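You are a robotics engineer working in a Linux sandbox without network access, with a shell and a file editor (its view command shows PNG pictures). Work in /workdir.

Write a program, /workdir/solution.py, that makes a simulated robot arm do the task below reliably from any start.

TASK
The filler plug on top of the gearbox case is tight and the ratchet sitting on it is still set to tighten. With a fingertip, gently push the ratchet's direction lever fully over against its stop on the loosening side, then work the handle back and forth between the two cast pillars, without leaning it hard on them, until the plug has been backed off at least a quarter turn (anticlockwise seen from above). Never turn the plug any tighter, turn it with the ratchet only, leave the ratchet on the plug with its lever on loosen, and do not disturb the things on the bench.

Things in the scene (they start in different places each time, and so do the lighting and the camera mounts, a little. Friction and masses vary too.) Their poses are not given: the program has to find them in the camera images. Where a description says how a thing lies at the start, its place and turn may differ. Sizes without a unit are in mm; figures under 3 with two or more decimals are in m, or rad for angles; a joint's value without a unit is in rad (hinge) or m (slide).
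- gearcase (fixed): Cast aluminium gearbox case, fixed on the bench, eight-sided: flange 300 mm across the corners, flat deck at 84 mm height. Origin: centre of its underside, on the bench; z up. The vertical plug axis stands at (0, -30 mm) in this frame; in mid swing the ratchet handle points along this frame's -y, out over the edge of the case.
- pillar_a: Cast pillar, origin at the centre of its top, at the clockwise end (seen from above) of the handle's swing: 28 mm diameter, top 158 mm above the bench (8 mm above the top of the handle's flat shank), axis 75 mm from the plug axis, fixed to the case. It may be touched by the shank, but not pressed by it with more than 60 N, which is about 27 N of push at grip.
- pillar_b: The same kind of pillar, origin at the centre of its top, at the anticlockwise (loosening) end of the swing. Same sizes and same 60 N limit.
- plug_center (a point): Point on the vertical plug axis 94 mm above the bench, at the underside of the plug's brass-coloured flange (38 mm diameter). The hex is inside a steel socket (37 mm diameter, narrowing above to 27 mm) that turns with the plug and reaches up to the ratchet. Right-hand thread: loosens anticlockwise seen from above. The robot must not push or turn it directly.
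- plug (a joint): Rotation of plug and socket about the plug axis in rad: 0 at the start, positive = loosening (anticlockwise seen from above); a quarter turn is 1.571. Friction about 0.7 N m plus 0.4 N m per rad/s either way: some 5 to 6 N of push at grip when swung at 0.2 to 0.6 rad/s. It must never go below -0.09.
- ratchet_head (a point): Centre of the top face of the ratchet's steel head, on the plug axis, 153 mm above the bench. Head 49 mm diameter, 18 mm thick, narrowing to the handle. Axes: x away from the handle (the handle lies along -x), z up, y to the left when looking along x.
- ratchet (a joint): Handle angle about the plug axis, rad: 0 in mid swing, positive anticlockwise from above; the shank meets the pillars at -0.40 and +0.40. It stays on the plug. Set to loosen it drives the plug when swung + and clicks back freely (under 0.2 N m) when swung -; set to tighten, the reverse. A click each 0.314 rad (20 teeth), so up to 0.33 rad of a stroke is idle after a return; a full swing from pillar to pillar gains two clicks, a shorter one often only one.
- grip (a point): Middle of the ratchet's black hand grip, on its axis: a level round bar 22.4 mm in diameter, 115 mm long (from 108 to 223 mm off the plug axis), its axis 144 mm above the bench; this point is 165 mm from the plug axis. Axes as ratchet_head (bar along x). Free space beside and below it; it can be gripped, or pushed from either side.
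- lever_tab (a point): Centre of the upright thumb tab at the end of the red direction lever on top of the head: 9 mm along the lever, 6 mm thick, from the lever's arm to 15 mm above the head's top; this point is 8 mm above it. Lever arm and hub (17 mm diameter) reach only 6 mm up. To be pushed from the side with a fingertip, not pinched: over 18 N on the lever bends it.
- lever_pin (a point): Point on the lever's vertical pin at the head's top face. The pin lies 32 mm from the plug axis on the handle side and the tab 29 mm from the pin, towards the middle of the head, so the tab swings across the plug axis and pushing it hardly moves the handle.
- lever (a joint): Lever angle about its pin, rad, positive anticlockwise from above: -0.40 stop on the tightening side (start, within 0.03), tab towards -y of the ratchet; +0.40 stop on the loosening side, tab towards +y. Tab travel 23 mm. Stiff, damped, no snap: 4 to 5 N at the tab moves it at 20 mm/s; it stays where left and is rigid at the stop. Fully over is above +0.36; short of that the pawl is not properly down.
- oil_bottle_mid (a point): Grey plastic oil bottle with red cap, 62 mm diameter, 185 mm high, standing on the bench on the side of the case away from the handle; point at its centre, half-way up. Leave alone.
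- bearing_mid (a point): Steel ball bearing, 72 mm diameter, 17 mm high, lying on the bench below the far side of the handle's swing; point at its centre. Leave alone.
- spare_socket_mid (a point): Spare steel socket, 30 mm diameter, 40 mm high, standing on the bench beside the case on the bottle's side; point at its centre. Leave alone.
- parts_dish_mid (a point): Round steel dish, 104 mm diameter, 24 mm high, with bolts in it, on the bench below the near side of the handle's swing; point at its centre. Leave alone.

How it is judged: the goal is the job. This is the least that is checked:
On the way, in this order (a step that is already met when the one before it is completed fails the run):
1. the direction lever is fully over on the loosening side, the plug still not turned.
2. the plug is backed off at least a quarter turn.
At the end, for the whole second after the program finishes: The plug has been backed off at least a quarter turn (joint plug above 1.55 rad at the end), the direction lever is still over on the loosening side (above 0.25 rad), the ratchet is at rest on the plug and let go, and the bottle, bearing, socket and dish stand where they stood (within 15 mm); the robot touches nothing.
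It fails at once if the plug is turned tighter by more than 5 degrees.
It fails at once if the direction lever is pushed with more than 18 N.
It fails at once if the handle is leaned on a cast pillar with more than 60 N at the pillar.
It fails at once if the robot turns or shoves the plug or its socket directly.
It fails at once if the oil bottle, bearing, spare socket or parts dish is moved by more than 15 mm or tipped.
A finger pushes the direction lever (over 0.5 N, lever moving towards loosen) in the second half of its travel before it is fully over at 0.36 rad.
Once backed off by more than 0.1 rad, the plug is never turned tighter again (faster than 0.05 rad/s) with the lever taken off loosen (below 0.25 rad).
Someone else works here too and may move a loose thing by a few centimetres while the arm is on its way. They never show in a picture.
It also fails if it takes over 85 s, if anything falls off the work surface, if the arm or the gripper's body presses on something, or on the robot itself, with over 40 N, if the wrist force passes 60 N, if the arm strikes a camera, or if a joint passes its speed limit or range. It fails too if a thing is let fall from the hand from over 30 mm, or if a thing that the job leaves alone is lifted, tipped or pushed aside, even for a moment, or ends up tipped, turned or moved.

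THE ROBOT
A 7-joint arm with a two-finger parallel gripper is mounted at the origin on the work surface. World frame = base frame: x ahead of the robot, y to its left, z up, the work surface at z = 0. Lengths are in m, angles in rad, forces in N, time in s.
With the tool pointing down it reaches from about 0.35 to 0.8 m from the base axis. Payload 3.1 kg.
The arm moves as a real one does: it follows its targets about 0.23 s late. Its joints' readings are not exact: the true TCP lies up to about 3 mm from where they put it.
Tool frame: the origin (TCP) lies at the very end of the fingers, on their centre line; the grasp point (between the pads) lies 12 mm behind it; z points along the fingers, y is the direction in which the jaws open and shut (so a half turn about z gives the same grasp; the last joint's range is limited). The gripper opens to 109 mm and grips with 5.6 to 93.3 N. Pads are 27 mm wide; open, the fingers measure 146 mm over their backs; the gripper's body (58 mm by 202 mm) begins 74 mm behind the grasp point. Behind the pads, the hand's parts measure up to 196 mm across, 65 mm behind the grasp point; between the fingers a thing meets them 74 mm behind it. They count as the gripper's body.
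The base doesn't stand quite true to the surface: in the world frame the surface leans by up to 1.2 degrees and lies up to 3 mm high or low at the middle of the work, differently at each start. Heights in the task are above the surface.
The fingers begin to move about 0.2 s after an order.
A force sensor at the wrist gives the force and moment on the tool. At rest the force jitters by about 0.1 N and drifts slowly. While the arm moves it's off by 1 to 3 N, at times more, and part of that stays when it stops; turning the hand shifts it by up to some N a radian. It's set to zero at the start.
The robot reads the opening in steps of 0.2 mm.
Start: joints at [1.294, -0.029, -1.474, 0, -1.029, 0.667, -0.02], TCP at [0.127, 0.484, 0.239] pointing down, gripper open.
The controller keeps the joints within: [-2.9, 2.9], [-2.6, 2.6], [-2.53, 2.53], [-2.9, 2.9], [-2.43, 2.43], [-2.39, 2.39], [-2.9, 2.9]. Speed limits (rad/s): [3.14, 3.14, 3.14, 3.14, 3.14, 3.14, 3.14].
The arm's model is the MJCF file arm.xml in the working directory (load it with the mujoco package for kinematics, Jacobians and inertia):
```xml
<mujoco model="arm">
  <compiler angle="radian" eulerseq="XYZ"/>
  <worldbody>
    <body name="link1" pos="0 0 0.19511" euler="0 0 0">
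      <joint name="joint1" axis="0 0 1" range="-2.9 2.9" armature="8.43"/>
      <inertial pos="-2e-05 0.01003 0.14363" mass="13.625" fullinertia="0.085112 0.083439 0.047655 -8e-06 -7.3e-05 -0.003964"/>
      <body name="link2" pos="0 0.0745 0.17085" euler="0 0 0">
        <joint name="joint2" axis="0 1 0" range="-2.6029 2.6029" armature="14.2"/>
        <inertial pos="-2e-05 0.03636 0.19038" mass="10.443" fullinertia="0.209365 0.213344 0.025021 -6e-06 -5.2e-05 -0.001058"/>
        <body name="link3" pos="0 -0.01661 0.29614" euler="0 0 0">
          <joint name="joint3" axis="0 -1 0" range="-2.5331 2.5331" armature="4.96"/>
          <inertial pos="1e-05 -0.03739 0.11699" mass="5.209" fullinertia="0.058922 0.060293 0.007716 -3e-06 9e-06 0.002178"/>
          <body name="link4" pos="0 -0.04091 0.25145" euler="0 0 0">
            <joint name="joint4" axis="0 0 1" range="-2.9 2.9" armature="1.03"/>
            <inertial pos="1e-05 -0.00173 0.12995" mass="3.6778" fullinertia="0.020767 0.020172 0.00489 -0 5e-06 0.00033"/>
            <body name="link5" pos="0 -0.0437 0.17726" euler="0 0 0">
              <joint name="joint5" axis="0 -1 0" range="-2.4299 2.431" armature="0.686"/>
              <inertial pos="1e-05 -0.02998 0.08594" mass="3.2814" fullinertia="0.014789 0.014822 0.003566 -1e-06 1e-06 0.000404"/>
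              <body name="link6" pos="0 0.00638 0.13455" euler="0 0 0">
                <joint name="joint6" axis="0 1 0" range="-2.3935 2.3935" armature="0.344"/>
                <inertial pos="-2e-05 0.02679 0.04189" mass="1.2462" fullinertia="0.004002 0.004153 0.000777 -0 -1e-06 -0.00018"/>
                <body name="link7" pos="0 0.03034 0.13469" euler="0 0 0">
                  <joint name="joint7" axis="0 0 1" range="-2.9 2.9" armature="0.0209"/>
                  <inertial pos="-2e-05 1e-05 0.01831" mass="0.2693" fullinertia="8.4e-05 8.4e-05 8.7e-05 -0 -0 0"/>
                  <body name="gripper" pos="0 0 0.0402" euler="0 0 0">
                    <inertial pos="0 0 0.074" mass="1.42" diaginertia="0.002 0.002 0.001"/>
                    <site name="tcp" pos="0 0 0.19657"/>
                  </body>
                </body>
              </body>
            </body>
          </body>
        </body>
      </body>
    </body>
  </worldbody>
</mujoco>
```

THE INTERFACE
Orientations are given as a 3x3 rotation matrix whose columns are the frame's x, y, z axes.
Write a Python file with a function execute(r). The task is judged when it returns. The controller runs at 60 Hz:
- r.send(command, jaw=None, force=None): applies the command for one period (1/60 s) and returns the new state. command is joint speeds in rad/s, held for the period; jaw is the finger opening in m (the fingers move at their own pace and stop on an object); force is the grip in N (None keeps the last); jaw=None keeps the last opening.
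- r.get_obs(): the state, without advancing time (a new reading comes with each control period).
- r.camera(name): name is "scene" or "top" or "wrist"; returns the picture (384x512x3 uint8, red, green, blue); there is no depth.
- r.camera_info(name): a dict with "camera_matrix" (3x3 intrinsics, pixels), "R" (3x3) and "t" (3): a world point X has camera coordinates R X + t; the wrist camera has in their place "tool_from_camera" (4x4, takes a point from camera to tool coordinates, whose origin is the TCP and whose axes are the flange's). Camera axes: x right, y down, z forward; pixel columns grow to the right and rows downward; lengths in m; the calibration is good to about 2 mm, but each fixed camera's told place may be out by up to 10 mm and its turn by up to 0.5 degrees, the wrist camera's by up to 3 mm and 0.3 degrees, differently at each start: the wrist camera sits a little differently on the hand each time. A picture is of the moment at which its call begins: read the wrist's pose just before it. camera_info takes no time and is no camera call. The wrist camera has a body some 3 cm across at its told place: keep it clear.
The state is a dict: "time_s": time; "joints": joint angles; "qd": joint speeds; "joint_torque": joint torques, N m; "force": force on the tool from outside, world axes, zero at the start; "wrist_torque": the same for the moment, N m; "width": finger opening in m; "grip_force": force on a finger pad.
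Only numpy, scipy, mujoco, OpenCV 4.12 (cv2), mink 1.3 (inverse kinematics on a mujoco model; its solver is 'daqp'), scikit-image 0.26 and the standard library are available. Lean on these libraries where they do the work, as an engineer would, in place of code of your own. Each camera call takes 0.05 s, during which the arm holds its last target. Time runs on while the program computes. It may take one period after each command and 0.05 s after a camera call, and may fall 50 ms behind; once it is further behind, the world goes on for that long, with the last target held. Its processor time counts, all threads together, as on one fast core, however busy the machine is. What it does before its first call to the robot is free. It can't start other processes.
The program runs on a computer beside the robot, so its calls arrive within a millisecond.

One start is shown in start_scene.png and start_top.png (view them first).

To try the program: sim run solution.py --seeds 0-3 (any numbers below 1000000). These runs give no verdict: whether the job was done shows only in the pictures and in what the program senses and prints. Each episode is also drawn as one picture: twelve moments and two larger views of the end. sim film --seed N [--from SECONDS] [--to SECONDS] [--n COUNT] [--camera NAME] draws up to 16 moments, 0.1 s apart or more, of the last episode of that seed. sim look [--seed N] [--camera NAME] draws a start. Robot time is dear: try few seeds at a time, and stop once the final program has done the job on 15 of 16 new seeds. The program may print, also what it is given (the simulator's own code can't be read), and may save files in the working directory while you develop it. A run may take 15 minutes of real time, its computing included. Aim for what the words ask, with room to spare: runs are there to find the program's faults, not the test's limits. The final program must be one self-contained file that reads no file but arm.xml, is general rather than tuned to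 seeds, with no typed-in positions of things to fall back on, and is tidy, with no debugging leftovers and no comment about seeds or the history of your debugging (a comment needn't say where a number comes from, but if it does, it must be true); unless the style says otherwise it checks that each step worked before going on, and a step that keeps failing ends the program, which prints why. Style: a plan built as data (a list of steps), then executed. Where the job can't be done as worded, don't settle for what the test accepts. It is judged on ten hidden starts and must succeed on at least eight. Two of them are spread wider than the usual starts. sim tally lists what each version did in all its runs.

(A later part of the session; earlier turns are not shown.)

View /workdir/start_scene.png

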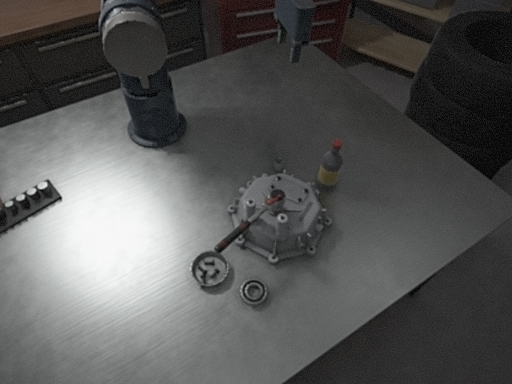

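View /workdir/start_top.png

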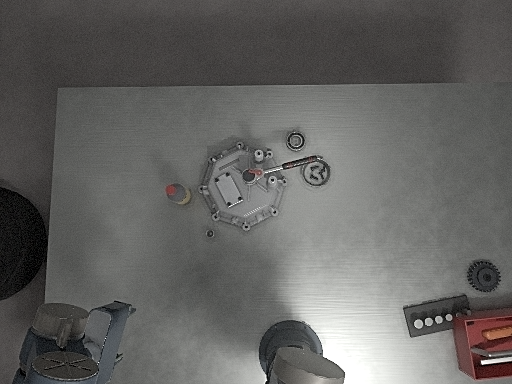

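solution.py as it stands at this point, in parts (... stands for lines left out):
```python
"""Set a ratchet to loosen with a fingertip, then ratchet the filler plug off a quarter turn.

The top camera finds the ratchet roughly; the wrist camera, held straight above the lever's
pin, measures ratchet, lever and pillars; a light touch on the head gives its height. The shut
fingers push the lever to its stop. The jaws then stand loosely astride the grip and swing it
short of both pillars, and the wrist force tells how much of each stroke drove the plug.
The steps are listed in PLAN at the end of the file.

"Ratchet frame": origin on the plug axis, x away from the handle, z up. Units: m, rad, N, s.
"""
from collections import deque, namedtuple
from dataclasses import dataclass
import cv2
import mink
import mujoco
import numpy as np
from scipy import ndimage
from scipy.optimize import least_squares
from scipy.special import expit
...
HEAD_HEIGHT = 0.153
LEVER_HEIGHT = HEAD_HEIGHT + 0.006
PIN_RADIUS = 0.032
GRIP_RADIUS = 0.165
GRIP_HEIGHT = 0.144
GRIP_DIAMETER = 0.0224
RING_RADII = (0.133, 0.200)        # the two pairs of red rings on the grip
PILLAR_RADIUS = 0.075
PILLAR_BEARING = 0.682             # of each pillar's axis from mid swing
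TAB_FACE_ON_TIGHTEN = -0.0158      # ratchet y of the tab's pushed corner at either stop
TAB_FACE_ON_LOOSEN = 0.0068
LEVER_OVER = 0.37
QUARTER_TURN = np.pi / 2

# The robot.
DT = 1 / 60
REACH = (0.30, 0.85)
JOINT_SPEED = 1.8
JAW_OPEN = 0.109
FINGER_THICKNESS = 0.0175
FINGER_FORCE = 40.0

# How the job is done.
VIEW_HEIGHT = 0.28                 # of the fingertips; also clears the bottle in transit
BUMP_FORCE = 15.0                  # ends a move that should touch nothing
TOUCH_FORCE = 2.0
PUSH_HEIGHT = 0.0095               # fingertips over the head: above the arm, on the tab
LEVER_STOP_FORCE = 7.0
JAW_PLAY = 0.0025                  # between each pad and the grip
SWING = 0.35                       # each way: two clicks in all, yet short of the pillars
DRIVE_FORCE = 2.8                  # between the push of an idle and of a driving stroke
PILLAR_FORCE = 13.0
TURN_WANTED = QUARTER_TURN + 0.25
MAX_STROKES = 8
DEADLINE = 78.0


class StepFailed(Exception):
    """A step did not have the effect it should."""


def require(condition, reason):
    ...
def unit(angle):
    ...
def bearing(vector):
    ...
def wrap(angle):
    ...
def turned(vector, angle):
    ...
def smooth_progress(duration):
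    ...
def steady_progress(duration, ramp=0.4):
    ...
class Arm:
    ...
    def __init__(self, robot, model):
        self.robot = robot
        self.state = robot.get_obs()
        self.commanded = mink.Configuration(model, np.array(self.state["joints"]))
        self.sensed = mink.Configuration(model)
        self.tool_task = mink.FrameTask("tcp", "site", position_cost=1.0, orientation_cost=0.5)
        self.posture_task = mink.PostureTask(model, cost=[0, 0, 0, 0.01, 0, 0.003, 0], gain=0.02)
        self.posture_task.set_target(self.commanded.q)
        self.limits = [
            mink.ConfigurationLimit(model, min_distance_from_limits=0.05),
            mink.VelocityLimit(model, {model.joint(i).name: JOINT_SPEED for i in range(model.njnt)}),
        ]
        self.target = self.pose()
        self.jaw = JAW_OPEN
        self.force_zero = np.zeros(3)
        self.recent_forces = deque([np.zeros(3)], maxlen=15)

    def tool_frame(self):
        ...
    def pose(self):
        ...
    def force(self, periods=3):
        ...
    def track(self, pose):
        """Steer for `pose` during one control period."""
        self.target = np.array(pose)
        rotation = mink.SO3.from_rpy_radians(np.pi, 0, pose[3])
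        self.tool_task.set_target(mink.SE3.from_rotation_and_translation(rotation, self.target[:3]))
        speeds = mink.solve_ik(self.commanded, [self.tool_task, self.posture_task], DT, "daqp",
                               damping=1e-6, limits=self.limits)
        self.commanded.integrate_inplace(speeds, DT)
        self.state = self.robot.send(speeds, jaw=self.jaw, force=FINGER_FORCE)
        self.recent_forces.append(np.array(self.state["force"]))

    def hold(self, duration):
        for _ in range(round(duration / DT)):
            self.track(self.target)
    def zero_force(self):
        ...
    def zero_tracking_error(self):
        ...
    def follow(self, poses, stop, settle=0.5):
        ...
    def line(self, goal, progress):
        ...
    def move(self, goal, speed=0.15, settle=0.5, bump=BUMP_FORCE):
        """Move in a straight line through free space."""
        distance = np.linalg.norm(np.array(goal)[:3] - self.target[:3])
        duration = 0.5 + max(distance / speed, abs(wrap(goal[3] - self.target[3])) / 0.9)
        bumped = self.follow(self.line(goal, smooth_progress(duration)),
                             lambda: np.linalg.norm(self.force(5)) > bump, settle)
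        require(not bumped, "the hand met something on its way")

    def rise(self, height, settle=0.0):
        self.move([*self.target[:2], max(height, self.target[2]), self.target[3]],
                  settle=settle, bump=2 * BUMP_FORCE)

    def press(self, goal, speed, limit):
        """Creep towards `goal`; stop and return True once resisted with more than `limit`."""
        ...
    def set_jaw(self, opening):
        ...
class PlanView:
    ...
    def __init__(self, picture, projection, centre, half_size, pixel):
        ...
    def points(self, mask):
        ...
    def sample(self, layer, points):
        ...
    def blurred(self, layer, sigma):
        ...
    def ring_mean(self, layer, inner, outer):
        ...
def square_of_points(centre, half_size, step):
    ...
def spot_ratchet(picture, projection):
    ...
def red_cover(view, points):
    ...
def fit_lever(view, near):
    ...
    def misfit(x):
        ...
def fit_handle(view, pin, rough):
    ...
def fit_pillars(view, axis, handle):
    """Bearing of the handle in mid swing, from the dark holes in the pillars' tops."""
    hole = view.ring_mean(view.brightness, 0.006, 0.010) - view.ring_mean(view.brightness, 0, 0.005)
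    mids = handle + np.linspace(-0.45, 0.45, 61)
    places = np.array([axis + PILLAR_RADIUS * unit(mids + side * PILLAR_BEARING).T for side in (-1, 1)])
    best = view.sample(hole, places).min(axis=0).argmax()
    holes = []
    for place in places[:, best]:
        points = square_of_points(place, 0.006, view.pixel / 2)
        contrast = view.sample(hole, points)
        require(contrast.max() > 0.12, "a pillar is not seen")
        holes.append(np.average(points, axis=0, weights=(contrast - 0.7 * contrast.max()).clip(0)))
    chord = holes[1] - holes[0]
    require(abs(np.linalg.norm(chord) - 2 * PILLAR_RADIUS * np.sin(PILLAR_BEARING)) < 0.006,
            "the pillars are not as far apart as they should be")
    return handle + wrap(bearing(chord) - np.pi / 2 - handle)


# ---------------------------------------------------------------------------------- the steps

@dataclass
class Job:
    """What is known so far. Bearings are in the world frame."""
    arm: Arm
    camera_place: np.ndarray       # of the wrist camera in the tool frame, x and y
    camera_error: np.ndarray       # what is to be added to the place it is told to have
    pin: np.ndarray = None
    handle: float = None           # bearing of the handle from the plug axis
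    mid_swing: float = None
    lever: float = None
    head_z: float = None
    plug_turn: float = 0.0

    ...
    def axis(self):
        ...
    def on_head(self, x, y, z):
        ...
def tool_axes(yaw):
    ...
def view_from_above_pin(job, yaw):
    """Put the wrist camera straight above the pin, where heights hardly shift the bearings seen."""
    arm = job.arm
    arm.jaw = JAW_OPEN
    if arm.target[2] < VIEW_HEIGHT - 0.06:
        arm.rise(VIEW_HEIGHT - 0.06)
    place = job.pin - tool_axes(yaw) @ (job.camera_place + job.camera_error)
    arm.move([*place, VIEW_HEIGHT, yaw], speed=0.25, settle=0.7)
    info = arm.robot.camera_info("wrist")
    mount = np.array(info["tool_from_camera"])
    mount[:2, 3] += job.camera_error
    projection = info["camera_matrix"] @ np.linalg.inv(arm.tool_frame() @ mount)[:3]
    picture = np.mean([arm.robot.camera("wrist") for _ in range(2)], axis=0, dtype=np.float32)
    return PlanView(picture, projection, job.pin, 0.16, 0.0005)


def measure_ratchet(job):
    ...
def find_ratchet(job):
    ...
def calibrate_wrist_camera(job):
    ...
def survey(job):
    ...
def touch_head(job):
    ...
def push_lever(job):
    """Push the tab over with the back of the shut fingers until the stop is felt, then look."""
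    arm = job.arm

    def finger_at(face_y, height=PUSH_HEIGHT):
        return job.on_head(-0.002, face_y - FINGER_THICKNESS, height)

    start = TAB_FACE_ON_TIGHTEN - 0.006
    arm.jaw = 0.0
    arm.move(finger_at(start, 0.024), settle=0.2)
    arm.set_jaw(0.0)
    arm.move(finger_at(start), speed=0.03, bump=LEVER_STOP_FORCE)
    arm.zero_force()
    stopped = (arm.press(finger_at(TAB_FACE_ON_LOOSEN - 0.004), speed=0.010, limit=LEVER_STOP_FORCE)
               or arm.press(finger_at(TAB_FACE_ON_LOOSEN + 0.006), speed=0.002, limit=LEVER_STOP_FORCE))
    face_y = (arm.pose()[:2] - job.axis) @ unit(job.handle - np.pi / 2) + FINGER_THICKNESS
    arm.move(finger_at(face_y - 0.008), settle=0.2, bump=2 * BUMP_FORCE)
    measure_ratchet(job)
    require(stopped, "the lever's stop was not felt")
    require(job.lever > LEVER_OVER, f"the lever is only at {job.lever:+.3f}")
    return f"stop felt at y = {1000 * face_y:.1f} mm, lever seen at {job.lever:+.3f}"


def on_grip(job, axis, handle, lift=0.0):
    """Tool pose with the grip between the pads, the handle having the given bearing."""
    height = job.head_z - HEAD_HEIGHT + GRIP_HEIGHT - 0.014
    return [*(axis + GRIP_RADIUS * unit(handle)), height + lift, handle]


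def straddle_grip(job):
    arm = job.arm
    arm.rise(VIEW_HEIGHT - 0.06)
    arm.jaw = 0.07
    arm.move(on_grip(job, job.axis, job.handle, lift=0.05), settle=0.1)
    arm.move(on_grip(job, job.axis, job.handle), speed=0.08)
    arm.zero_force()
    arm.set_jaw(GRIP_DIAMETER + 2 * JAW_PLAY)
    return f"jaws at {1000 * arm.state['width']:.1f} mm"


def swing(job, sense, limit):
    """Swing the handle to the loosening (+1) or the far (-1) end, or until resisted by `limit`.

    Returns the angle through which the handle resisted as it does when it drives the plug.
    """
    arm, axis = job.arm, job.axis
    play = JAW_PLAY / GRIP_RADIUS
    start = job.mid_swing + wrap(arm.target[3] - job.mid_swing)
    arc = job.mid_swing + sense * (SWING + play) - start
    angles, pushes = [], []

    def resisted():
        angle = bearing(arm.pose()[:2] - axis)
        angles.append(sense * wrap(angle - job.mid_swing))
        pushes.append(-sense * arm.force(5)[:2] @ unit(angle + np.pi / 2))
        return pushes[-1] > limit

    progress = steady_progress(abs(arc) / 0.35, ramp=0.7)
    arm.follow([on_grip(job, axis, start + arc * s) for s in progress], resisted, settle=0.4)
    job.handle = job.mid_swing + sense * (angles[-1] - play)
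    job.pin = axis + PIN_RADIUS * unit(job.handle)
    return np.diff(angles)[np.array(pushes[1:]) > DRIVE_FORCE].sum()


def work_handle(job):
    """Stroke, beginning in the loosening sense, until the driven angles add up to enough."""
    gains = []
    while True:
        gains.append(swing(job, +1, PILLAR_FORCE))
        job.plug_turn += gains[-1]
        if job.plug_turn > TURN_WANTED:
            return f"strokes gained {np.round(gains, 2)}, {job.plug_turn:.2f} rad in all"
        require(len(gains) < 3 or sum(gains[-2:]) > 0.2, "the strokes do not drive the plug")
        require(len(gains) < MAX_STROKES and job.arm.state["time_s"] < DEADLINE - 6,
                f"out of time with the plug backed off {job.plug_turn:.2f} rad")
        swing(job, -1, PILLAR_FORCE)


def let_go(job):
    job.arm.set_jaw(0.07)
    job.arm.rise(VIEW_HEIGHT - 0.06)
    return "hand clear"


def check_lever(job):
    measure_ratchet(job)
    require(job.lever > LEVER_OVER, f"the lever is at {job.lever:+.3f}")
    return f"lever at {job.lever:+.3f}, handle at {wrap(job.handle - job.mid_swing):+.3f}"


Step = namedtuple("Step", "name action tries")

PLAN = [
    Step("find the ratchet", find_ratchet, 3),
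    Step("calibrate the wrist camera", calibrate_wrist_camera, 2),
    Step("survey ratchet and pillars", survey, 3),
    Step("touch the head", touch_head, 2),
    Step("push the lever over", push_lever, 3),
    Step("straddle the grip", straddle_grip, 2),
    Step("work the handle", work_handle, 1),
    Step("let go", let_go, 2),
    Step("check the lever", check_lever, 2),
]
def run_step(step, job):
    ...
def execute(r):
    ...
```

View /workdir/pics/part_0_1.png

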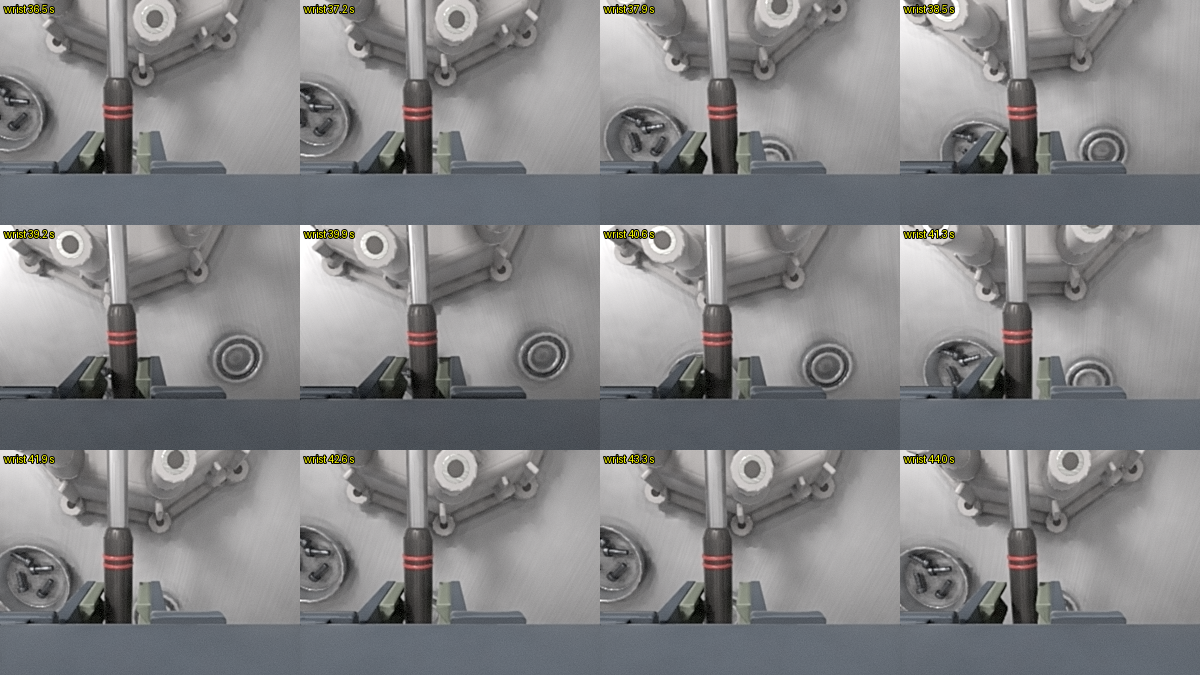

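```bash
cd /workdir; python - <<'E'
s=open('/workdir/solution.py').read()
def rep(a,b):
    global s
    assert s.count(a)==1,a
    s=s.replace(a,b)
rep('''short of both pillars, and the wrist force tells how much of each stroke drove the plug.''','''from pillar to pillar, and the force on the pads tells how much of each stroke drove the plug.''')
rep('''LEVER_STOP_FORCE = 7.0''','''LEVER_STOP_FORCE = 8.0''')
rep('''SWING = 0.35                       # each way: two clicks in all, yet short of the pillars
DRIVE_FORCE = 2.8                  # between the push of an idle and of a driving stroke
PILLAR_FORCE = 13.0
''','''SWING = 0.39                       # each way: just short of the pillars, two clicks in all
SWING_SPEED = 0.45
PILLAR_FORCE = {+1: 10.0, -1: 6.0}  # push at the grip that ends a stroke, by its sense
DRIVE_PAD_FORCE = 1.2              # between the pad's readings on an idle and a driving stroke
''')
rep('''LEVER_OVER = 0.37
''','''LEVER_OVER = 0.37
PAWL_SPRING = 0.07                 # loaded travel per stroke that bends the pawl, not turns the plug
''')
rep('''        self.commanded.integrate_inplace(speeds, DT)
        self.state = self.robot.send(speeds, jaw=self.jaw, force=FINGER_FORCE)
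        self.recent_forces.append(np.array(self.state["force"]))
''','''        self.commanded.integrate_inplace(speeds, DT)
        self.state = self.robot.send(speeds, jaw=self.jaw, force=FINGER_FORCE)
        self.recent_forces.append(np.array(self.state["force"]))
        if np.linalg.norm(self.tool_task.compute_error(self.commanded)[:3]) > 0.01:
            self.target = self.pose()
            raise StepFailed("the arm cannot reach that far")
''')
rep("def rise(self, height, settle=0.0):","def rise(self, height, settle=0.2):")
rep('''    arm.jaw = JAW_OPEN
    if arm.target[2] < VIEW_HEIGHT - 0.06:
        arm.rise(VIEW_HEIGHT - 0.06)
''','''    if arm.target[2] < CLEAR_HEIGHT - 0.005:
        arm.rise(CLEAR_HEIGHT)
    arm.jaw = JAW_OPEN
''')
rep('''BUMP_FORCE = 15.0 ''','''CLEAR_HEIGHT = 0.21                # from here up the fingertips clear the ratchet and the pillars
BUMP_FORCE = 15.0 ''')
rep("speed=0.002, limit","speed=0.003, limit")
a=s.index("def straddle_grip");b=s.index("def check_lever")
s=s[:a]+'''def straddle_grip(job):
    arm = job.arm
    arm.jaw = JAW_ASTRIDE
    arm.move(on_grip(job, job.axis, job.handle, lift=0.05), settle=0.1)
    arm.move(on_grip(job, job.axis, job.handle), speed=0.08)
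    arm.zero_force()
    arm.set_jaw(GRIP_DIAMETER + 2 * JAW_PLAY)
    return f"jaws at {1000 * arm.state['width']:.1f} mm"


def swing(job, goal):
    """Push the handle to `goal` (from mid swing), or until a pillar resists.

    Returns the angle through which it was as heavy as it is when it drives the plug.
    """
    arm, axis = job.arm, job.axis
    start = wrap(arm.target[3] - job.mid_swing)
    sense = 1 if goal > start else -1
    play = sense * JAW_PLAY / GRIP_RADIUS
    arc = goal + play - start
    angles, pad_forces = [], []

    def at_pillar():
        angle = bearing(arm.pose()[:2] - axis)
        angles.append(wrap(angle - job.mid_swing))
        pad_forces.append(arm.state["grip_force"])
        return -sense * arm.force(5)[:2] @ unit(angle + np.pi / 2) > PILLAR_FORCE[sense]

    progress = steady_progress(abs(arc) / SWING_SPEED, ramp=0.8)
    arm.follow([on_grip(job, axis, job.mid_swing + start + arc * s) for s in progress],
               at_pillar, settle=0.4)
    job.handle = job.mid_swing + angles[-1] - play
    job.pin = axis + PIN_RADIUS * unit(job.handle)
    heavy = ndimage.median_filter(pad_forces, 5) > DRIVE_PAD_FORCE
    return sense * np.diff(angles, prepend=angles[0])[heavy].sum()


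def work_handle(job):
    """Stroke, beginning in the loosening sense, until the driven angles add up to enough."""
    gains = []
    while True:
        gains.append(max(0.0, swing(job, +SWING) - PAWL_SPRING))
        if sum(gains) > TURN_WANTED:
            return f"strokes gained {np.round(gains, 2)}, {sum(gains):.2f} rad in all"
        require(len(gains) < 3 or sum(gains[-2:]) > 0.2, "the strokes do not drive the plug")
        require(job.arm.state["time_s"] < LAST_STROKE_TIME,
                f"out of time with the plug backed off {sum(gains):.2f} rad")
        require(swing(job, -SWING) < 0.3, "the handle does not click back freely")


def ease_handle(job):
    """Take the load off the pawl, so that the handle does not spring back when let go."""
    swing(job, SWING - 0.14)
    return f"handle at {wrap(job.handle - job.mid_swing):+.3f}"


def let_go(job):
    job.arm.set_jaw(JAW_ASTRIDE)
    job.arm.rise(CLEAR_HEIGHT)
    return "hand clear"


'''+s[b:]
rep("    plug_turn: float = 0.0\n","")
rep("MAX_STROKES = 8\nDEADLINE = 78.0\n","LAST_STROKE_TIME = 72.0            # leaves time for one more stroke and for letting go\n")
rep("JAW_PLAY = 0.0025 ","JAW_ASTRIDE = 0.07                 # while going down over the grip and coming off it\nJAW_PLAY = 0.0025 ")
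a=s.index("Step = namedtuple")
s=s[:a]+'''# Each action checks its own effect and raises StepFailed; `recover` runs before a further try.
Step = namedtuple("Step", "name action tries recover")

PLAN = [
    Step("find the ratchet", find_ratchet, 3, None),
    Step("calibrate the wrist camera", calibrate_wrist_camera, 2, None),
    Step("survey ratchet and pillars", survey, 3, None),
    Step("touch the head", touch_head, 2, measure_ratchet),
    Step("push the lever over", push_lever, 3, measure_ratchet),
    Step("straddle the grip", straddle_grip, 2, measure_ratchet),
    Step("work the handle", work_handle, 1, None),
    Step("ease the handle", ease_handle, 1, None),
    Step("let go", let_go, 2, None),
    Step("check the lever", check_lever, 2, None),
]
RETREAT = Step("retreat", lambda job: job.arm.rise(VIEW_HEIGHT, settle=0.5) or "hand clear", 1, None)


def run_step(step, job):
    """Try a step until it works; return whether it did."""
    for attempt in range(1, step.tries + 1):
        try:
            if attempt > 1 and step.recover:
                step.recover(job)
            result = step.action(job)
        except StepFailed as failure:
            print(f"{step.name}: try {attempt} of {step.tries} failed: {failure}")
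        else:
            print(f"{job.arm.state['time_s']:5.1f} s  {step.name}: {result}")
            return True
    return False


def execute(r):
    model = mujoco.MjModel.from_xml_path("arm.xml")
    camera_place = np.array(r.camera_info("wrist")["tool_from_camera"])[:2, 3]
    job = Job(Arm(r, model), camera_place, camera_error=np.zeros(2))
    for step in PLAN:
        if not run_step(step, job):
            print(f"Giving up: could not {step.name}.")
            run_step(RETREAT, job)
            return
    print("Done.")
'''
rep('''RETREAT = Step("retreat", lambda job: job.arm.rise(VIEW_HEIGHT, settle=0.5) or "hand clear", 1, None)''','''RETREAT = Step("retreat", retreat, 1, None)''')
rep('''# Each action checks''','''def retreat(job):
    job.arm.rise(VIEW_HEIGHT, settle=0.5)
    return "hand clear"


# Each action checks''')
open('/workdir/solution.py','w').write(s)
E
cat > reach.py <<'E'
import numpy as np,mujoco,solution as S,itertools
np.set_printoptions(precision=2,suppress=True,linewidth=200)
class R:
    def __init__(s): s.q=np.array([1.294,-0.029,-1.474,0,-1.029,0.667,-0.02]);s.Q=[];s.v=0;s.j=.109
    def get_obs(s): return dict(joints=s.q.copy(),force=np.zeros(3),width=s.j,grip_force=0,time_s=0)
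    def send(s,c,jaw,force): s.q+=c/60;s.Q.append(s.q.copy());s.v=max(s.v,abs(c).max());s.j=jaw;return s.get_obs()
m=mujoco.MjModel.from_xml_path('arm.xml')
for x,y,c in itertools.product((0.42,0.69),(-0.15,0.3),(-0.55,0.55)):
    r=R();a=S.Arm(r,m);h=-np.pi/2+c;j=S.Job(a,np.array([-.0714,-.0196]),np.zeros(2),np.array([x,y])+.032*S.unit(h),h,h,0,.153)
    try:
        a.rise(.28)
        for yaw in (h-np.pi/2,h): a.move([*(j.pin-S.tool_axes(yaw)@j.camera_place),.28,yaw],speed=.25)
        a.move(j.on_head(0,0,0));a.rise(.28);S.straddle_grip(j);E=[]
        for g in (1,-1,1): S.swing(j,g*.39);E.append(np.abs(a.pose()[:3]-a.target[:3]).max()*1e3);E.append(S.wrap(a.pose()[3]-a.target[3]))
        S.let_go(j);a.move([*(j.pin-S.tool_axes(j.handle)@j.camera_place),.28,j.handle],speed=.25)
        print(x,y,c,np.min(r.Q,0),np.max(r.Q,0),round(r.v,2),np.array(E))
    except S.StepFailed as e: print(x,y,c,e,a.target,r.q)
E
python reach.py
```

```text
0.42 -0.15 -0.55 [-0.75 -0.7  -2.09 -0.   -1.31  0.64 -2.11] [ 1.29 -0.01 -1.36  0.   -0.76  0.69  0.24] 1.51 [ 0.  0.  0.  0.  0. -0.]
0.42 -0.15 0.55 the arm cannot reach that far [ 0.55 -0.24  0.13 -0.71] [-0.42  0.25 -1.49 -0.02 -0.47  0.94 -2.85]
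0.42 0.3 -0.55 [ 0.31 -0.57 -2.16 -0.   -1.16  0.64 -1.12] [ 1.29  0.04 -1.31  0.   -0.8   0.7   1.28] 1.46 [0. 0. 0. 0. 0. 0.]
0.42 0.3 0.55 [ 0.27 -0.22 -1.84 -0.   -1.15  0.64 -2.19] [ 1.29  0.28 -1.21  0.   -0.77  0.69  0.03] 1.46 [ 0.  0.  0. -0.  0.  0.]
0.69 -0.15 -0.55 [-0.46 -0.32 -1.63 -0.   -1.35  0.59 -1.88] [ 1.29  0.96 -0.15  0.   -0.83  0.77  0.34] 1.44 [ 0.  0.  0.  0.  0. -0.]
0.69 -0.15 0.55 the arm cannot reach that far [ 0.82 -0.24  0.15 -0.62] [-0.3   1.38 -0.01  0.    0.01  1.74 -2.83]
0.69 0.3 -0.55 [ 0.19 -0.03 -1.47 -0.   -1.36  0.6  -1.24] [ 1.29  1.11  0.02  0.   -0.81  1.07  1.02] 1.5 [0. 0. 0. 0. 0. 0.]
0.69 0.3 0.55 the arm cannot reach that far [ 0.82  0.2   0.2  -0.62] [ 0.23  1.33  0.    0.   -0.01  1.79 -2.29]
```

```bash
cd /workdir; cat solution.py wrap.txt > dev.py; sim run dev.py --seeds 9,21,25,27 | tee out.txt; python pl.py lw $(grep -o 'd/run.*pk' out.txt)
```

View /workdir/m.png

```text
seed 9: ran (59.62 s, 0.25 s of it while the program computed)
  peaks (forces smoothed over 0.04 s; joint_speed as a share of its limit): {'wrist_N': 8.34, 'joint_speed': 0.44}
  printed:
      1.4 s  find the ratchet: pin near [0.664 0.037]
      8.4 s  calibrate the wrist camera: camera off by [-0.4  1. ] mm
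      9.7 s  survey ratchet and pillars: plug axis at [0.6417 0.0455], handle at +0.092, lever at -0.366
     17.3 s  touch the head: its top is at z = 0.1512
     29.4 s  push the lever over: stop felt at y = 7.9 mm, lever seen at +0.387
     33.3 s  straddle the grip: jaws at 28.8 mm
     53.2 s  work the handle: strokes gained [0.02 0.61 0.62 0.62], 1.86 rad in all
     54.8 s  ease the handle: handle at +0.257
     56.6 s  let go: hand clear
     58.2 s  check the lever: lever at +0.384, handle at +0.246
    Done.
    d/run_108110.pk
seed 21: ran (58.98 s, 0.28 s of it while the program computed)
  peaks (forces smoothed over 0.04 s; joint_speed as a share of its limit): {'wrist_N': 8.41, 'joint_speed': 0.45}
  printed:
      1.4 s  find the ratchet: pin near [0.647 0.082]
      8.2 s  calibrate the wrist camera: camera off by [0.1 0. ] mm
      9.5 s  survey ratchet and pillars: plug axis at [0.6421 0.1056], handle at +0.063, lever at -0.379
     16.8 s  touch the head: its top is at z = 0.1527
     28.8 s  push the lever over: stop felt at y = 7.7 mm, lever seen at +0.389
     32.7 s  straddle the grip: jaws at 28.8 mm
     52.6 s  work the handle: strokes gained [0.01 0.63 0.61 0.61], 1.87 rad in all
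     54.2 s  ease the handle: handle at +0.258
     55.9 s  let go: hand clear
     57.5 s  check the lever: lever at +0.390, handle at +0.253
    Done.
    d/run_91808.pk
seed 25: ran (59.88 s, 0.38 s of it while the program computed)
  peaks (forces smoothed over 0.04 s; joint_speed as a share of its limit): {'wrist_N': 8.56, 'joint_speed': 0.45}
  printed:
      1.4 s  find the ratchet: pin near [ 0.558 -0.139]
      8.6 s  calibrate the wrist camera: camera off by [-1.8 -3.1] mm
     10.0 s  survey ratchet and pillars: plug axis at [ 0.5788 -0.1134], handle at -0.217, lever at -0.398
     17.0 s  touch the head: its top is at z = 0.1539
     29.0 s  push the lever over: stop felt at y = 7.8 mm, lever seen at +0.385
     32.9 s  straddle the grip: jaws at 28.8 mm
     53.5 s  work the handle: strokes gained [0.33 0.63 0.61 0.61], 2.19 rad in all
     55.1 s  ease the handle: handle at +0.257
     56.8 s  let go: hand clear
     58.4 s  check the lever: lever at +0.386, handle at +0.250
    Done.
    d/run_100662.pk
seed 27: ran (58.28 s, 0.38 s of it while the program computed)
  peaks (forces smoothed over 0.04 s; joint_speed as a share of its limit): {'wrist_N': 8.51, 'joint_speed': 0.44}
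  printed:
      1.4 s  find the ratchet: pin near [0.506 0.097]
      7.9 s  calibrate the wrist camera: camera off by [-0.4  1.9] mm
      9.3 s  survey ratchet and pillars: plug axis at [0.4836 0.1255], handle at +0.199, lever at -0.380
     16.1 s  touch the head: its top is at z = 0.1547
     28.2 s  push the lever over: stop felt at y = 8.0 mm, lever seen at +0.394
     32.1 s  straddle the grip: jaws at 28.8 mm
     51.9 s  work the handle: strokes gained [0.02 0.61 0.62 0.62], 1.86 rad in all
     53.5 s  ease the handle: handle at +0.256
     55.2 s  let go: hand clear
     56.8 s  check the lever: lever at +0.396, handle at +0.250
    Done.
    d/run_87772.pk
seed 9 drawn, picture: /workdir/pics/film_7_9.png
seed 21 drawn, picture: /workdir/pics/film_7_21.png
seed 25 drawn, picture: /workdir/pics/film_7_25.png
seed 27 drawn, picture: /workdir/pics/film_7_27.png
4 run
```

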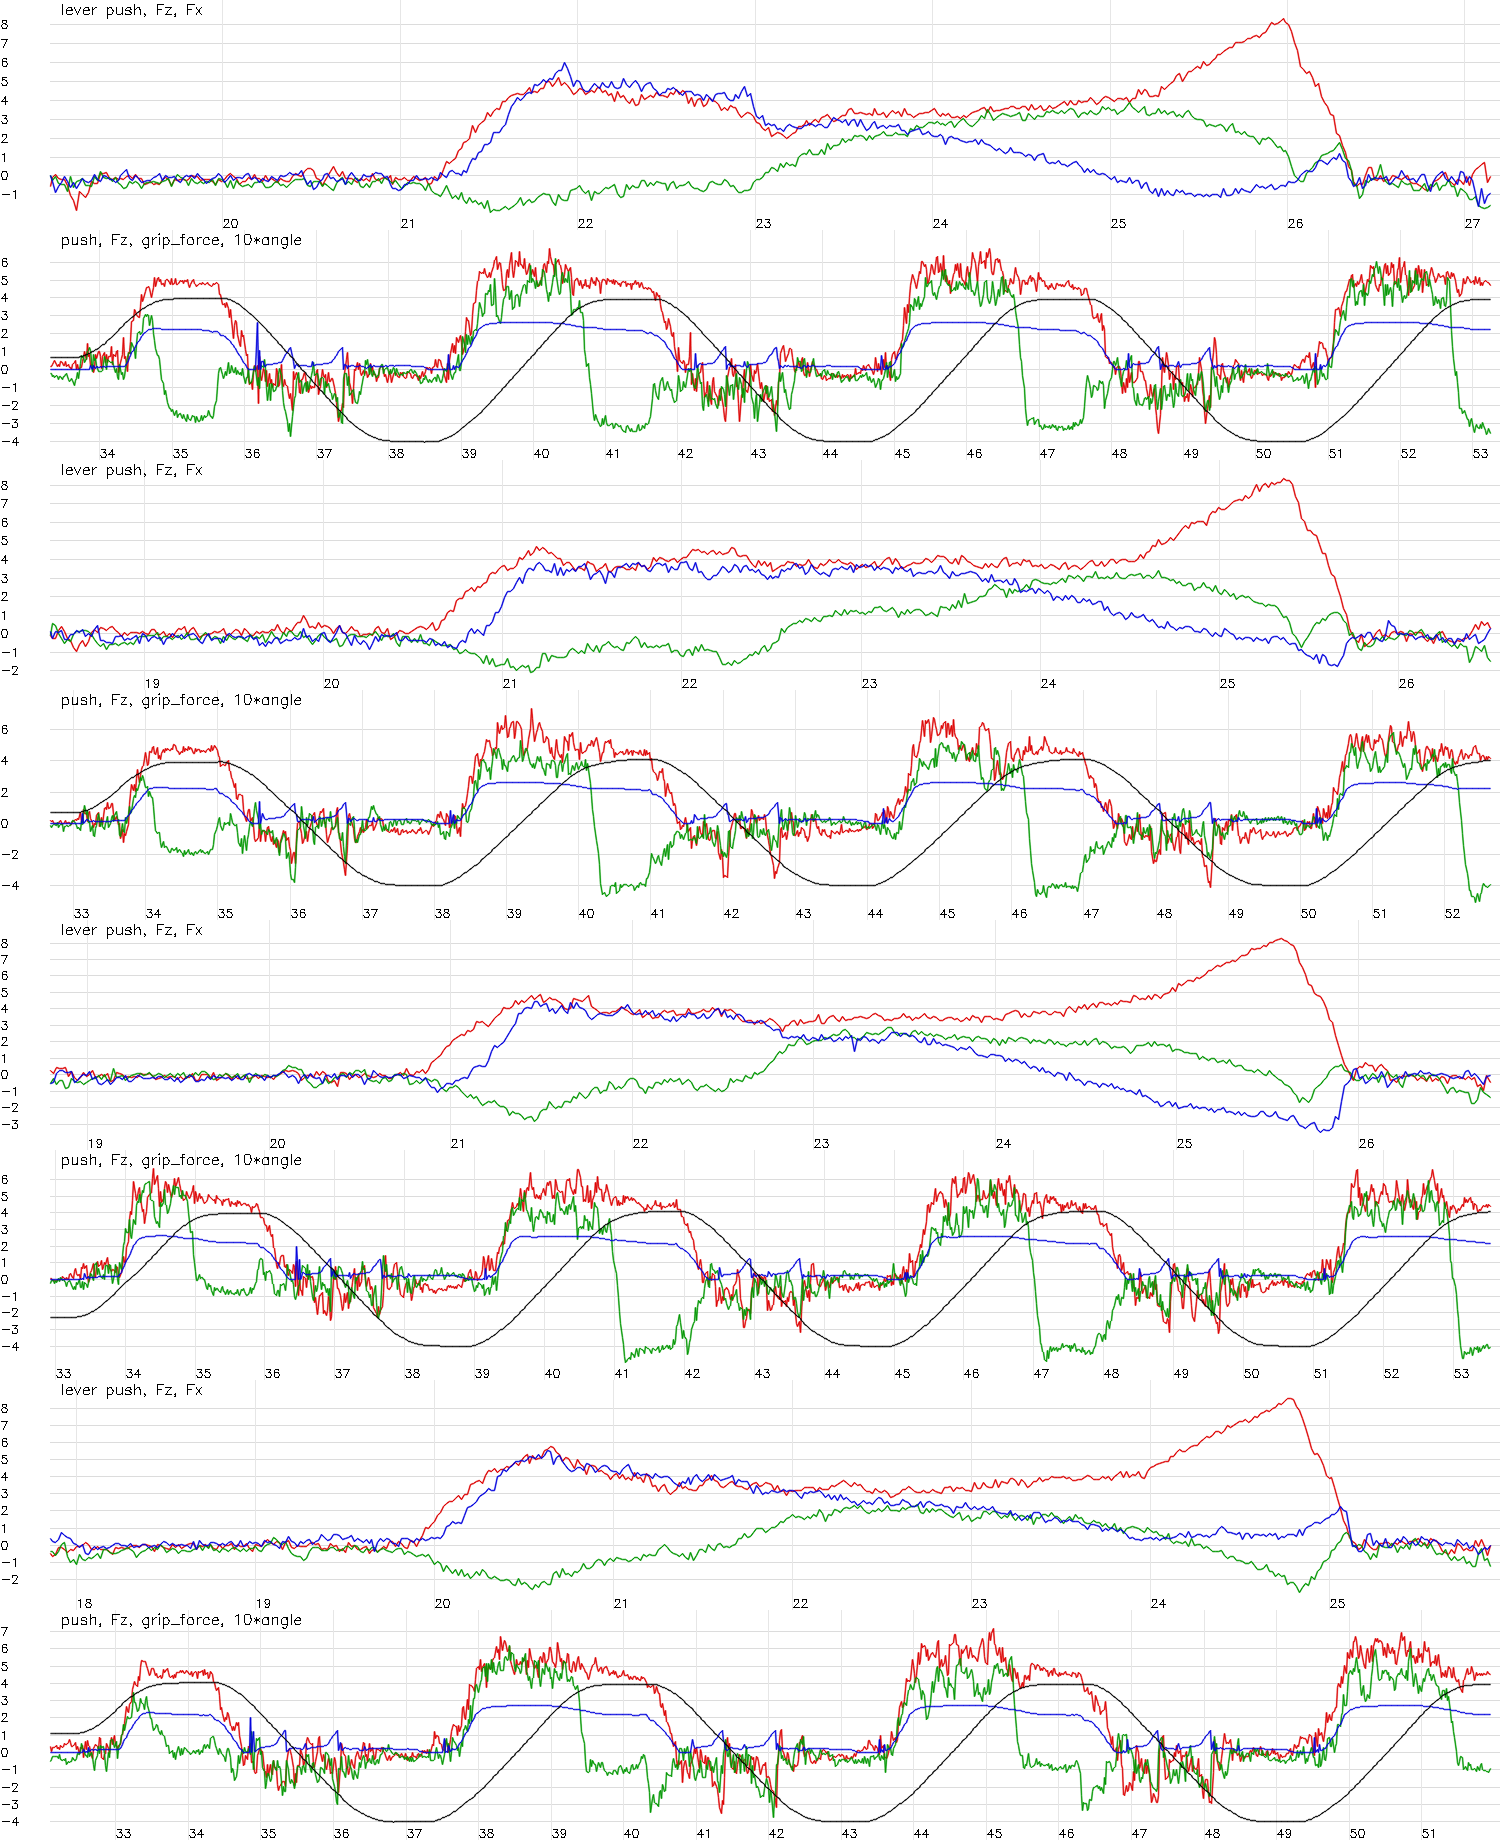

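```bash
cd /workdir; python - <<'E'
s=open('/workdir/solution.py').read()
def rep(a,b):
    global s
    assert s.count(a)==1,a
    s=s.replace(a,b)
rep('''        self.tool_task = mink.FrameTask("tcp", "site", position_cost=1.0, orientation_cost=0.5)
''','''        # At the last joint's limit it is the hand's bearing that gives way, not its place.
        self.tool_task = mink.FrameTask("tcp", "site", position_cost=1.0, orientation_cost=[0.5, 0.5, 0.02])
''')
rep("LEVER_OVER = 0.37","LEVER_OVER = 0.36")
open('/workdir/solution.py','w').write(s)
E
python reach.py
python - <<'E'
import glob,pickle,numpy as np
for f in glob.glob('/workdir/d/run*'):
    m=pickle.load(open(f,'rb'))['marks'][2];print(m[3],(m[5]+np.pi/2+np.pi)%(2*np.pi)-np.pi)
E
cat > side.txt <<'E'

_S=[]
def side(job):
    a=job.arm; ax=job.axis
    for d in (-np.pi/2,np.pi/2):
        yaw=job.mid_swing-np.pi/2 if d>0 else job.mid_swing
        cam=ax-0.17*unit(yaw)+0.0*unit(yaw+np.pi/2) if d>0 else ax+0.15*unit(yaw-np.pi/2)-0.04*unit(yaw)
        a.rise(0.24); a.move([*(cam-tool_axes(yaw)@job.camera_place),0.215,yaw],speed=.3)
        im=np.mean([a.robot.camera('wrist') for _ in range(4)],0).astype(np.uint8)
        i=a.robot.camera_info('wrist');u=i['camera_matrix']@np.linalg.inv(a.tool_frame()@i['tool_from_camera'])[:3]@np.r_[ax,.115,1];u=u[:2]/u[2]
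        _S.append(cv2.resize(cv2.getRectSubPix(im,(120,120),tuple(map(float,u))),None,fx=6,fy=6,interpolation=cv2.INTER_CUBIC))
    if len(_S)==4: cv2.imwrite('m.png',np.vstack([np.hstack(_S[:2]),np.hstack(_S[2:])])[...,::-1])
    a.move([*ax,0.24,job.handle],speed=.3,settle=0)
PLAN.insert(3,Step('side',side,1,None));PLAN.append(Step('side',side,1,None))
E
cat solution.py side.txt > dev2.py; sim run dev2.py --seeds 6
```

View /workdir/m.png

```text
0.42 -0.15 -0.55 [-0.75 -0.7  -2.09 -0.   -1.31  0.64 -2.11] [ 1.29 -0.01 -1.36  0.   -0.76  0.69  0.24] 1.51 [ 0. -0.  0.  0.  0.  0.]
0.42 -0.15 0.55 [-0.63 -0.72 -1.88 -0.   -1.33  0.63 -2.85] [ 1.29  0.33 -1.16  0.   -0.78  0.69 -0.02] 1.42 [ 0.06 -0.11  0.    0.    0.06 -0.11]
0.42 0.3 -0.55 [ 0.31 -0.57 -2.16 -0.   -1.16  0.64 -1.12] [ 1.29  0.04 -1.31  0.   -0.8   0.7   1.28] 1.46 [ 0. -0.  0.  0.  0.  0.]
0.42 0.3 0.55 [ 0.27 -0.22 -1.84 -0.   -1.15  0.64 -2.19] [ 1.29  0.28 -1.21  0.   -0.77  0.69  0.03] 1.46 [ 0.  0.  0. -0.  0.  0.]
0.69 -0.15 -0.55 [-0.46 -0.32 -1.63 -0.   -1.35  0.59 -1.88] [ 1.29  0.96 -0.15  0.   -0.83  0.77  0.34] 1.44 [ 0.  0.  0. -0.  0.  0.]
0.69 -0.15 0.55 the arm cannot reach that far [ 0.82 -0.24  0.15 -0.62] [-0.3   1.38 -0.01  0.    0.01  1.74 -2.83]
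0.69 0.3 -0.55 [ 0.19 -0.03 -1.47 -0.   -1.36  0.6  -1.24] [ 1.29  1.11  0.02  0.   -0.81  1.07  1.02] 1.5 [ 0.  0.  0. -0.  0.  0.]
0.69 0.3 0.55 the arm cannot reach that far [ 0.82  0.2   0.2  -0.62] [ 0.23  1.33  0.    0.   -0.01  1.79 -2.29]
[ 0.57879736 -0.11338232] -0.3000600978541499
[0.64212853 0.1055727 ] -0.20856340174836774
[0.6417338  0.04553458] 0.2790038990512187
[0.48360563 0.12554211] 0.2469047831481177
[0.58839338 0.07578452] 0.028248660171954043
seed 6: ran (74.53 s)
  peaks (forces smoothed over 0.04 s; joint_speed as a share of its limit): {'wrist_N': 8.53, 'joint_speed': 0.46}
  printed:
      1.4 s  find the ratchet: pin near [0.487 0.109]
      7.6 s  calibrate the wrist camera: camera off by [-1.   0.3] mm
      8.9 s  survey ratchet and pillars: plug axis at [0.4771 0.1256], handle at +0.208, lever at -0.374
     17.9 s  side: None
     23.4 s  touch the head: its top is at z = 0.1564
     35.7 s  push the lever over: stop felt at y = 8.3 mm, lever seen at +0.398
     39.5 s  straddle the grip: jaws at 28.8 mm
     59.3 s  work the handle: strokes gained [0.03 0.61 0.62 0.61], 1.87 rad in all
     60.9 s  ease the handle: handle at +0.257
     62.6 s  let go: hand clear
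     64.2 s  check the lever: lever at +0.400, handle at +0.247
     73.2 s  side: None
    Done.
seed 6 drawn, picture: /workdir/pics/film_8_6.png
1 run
```

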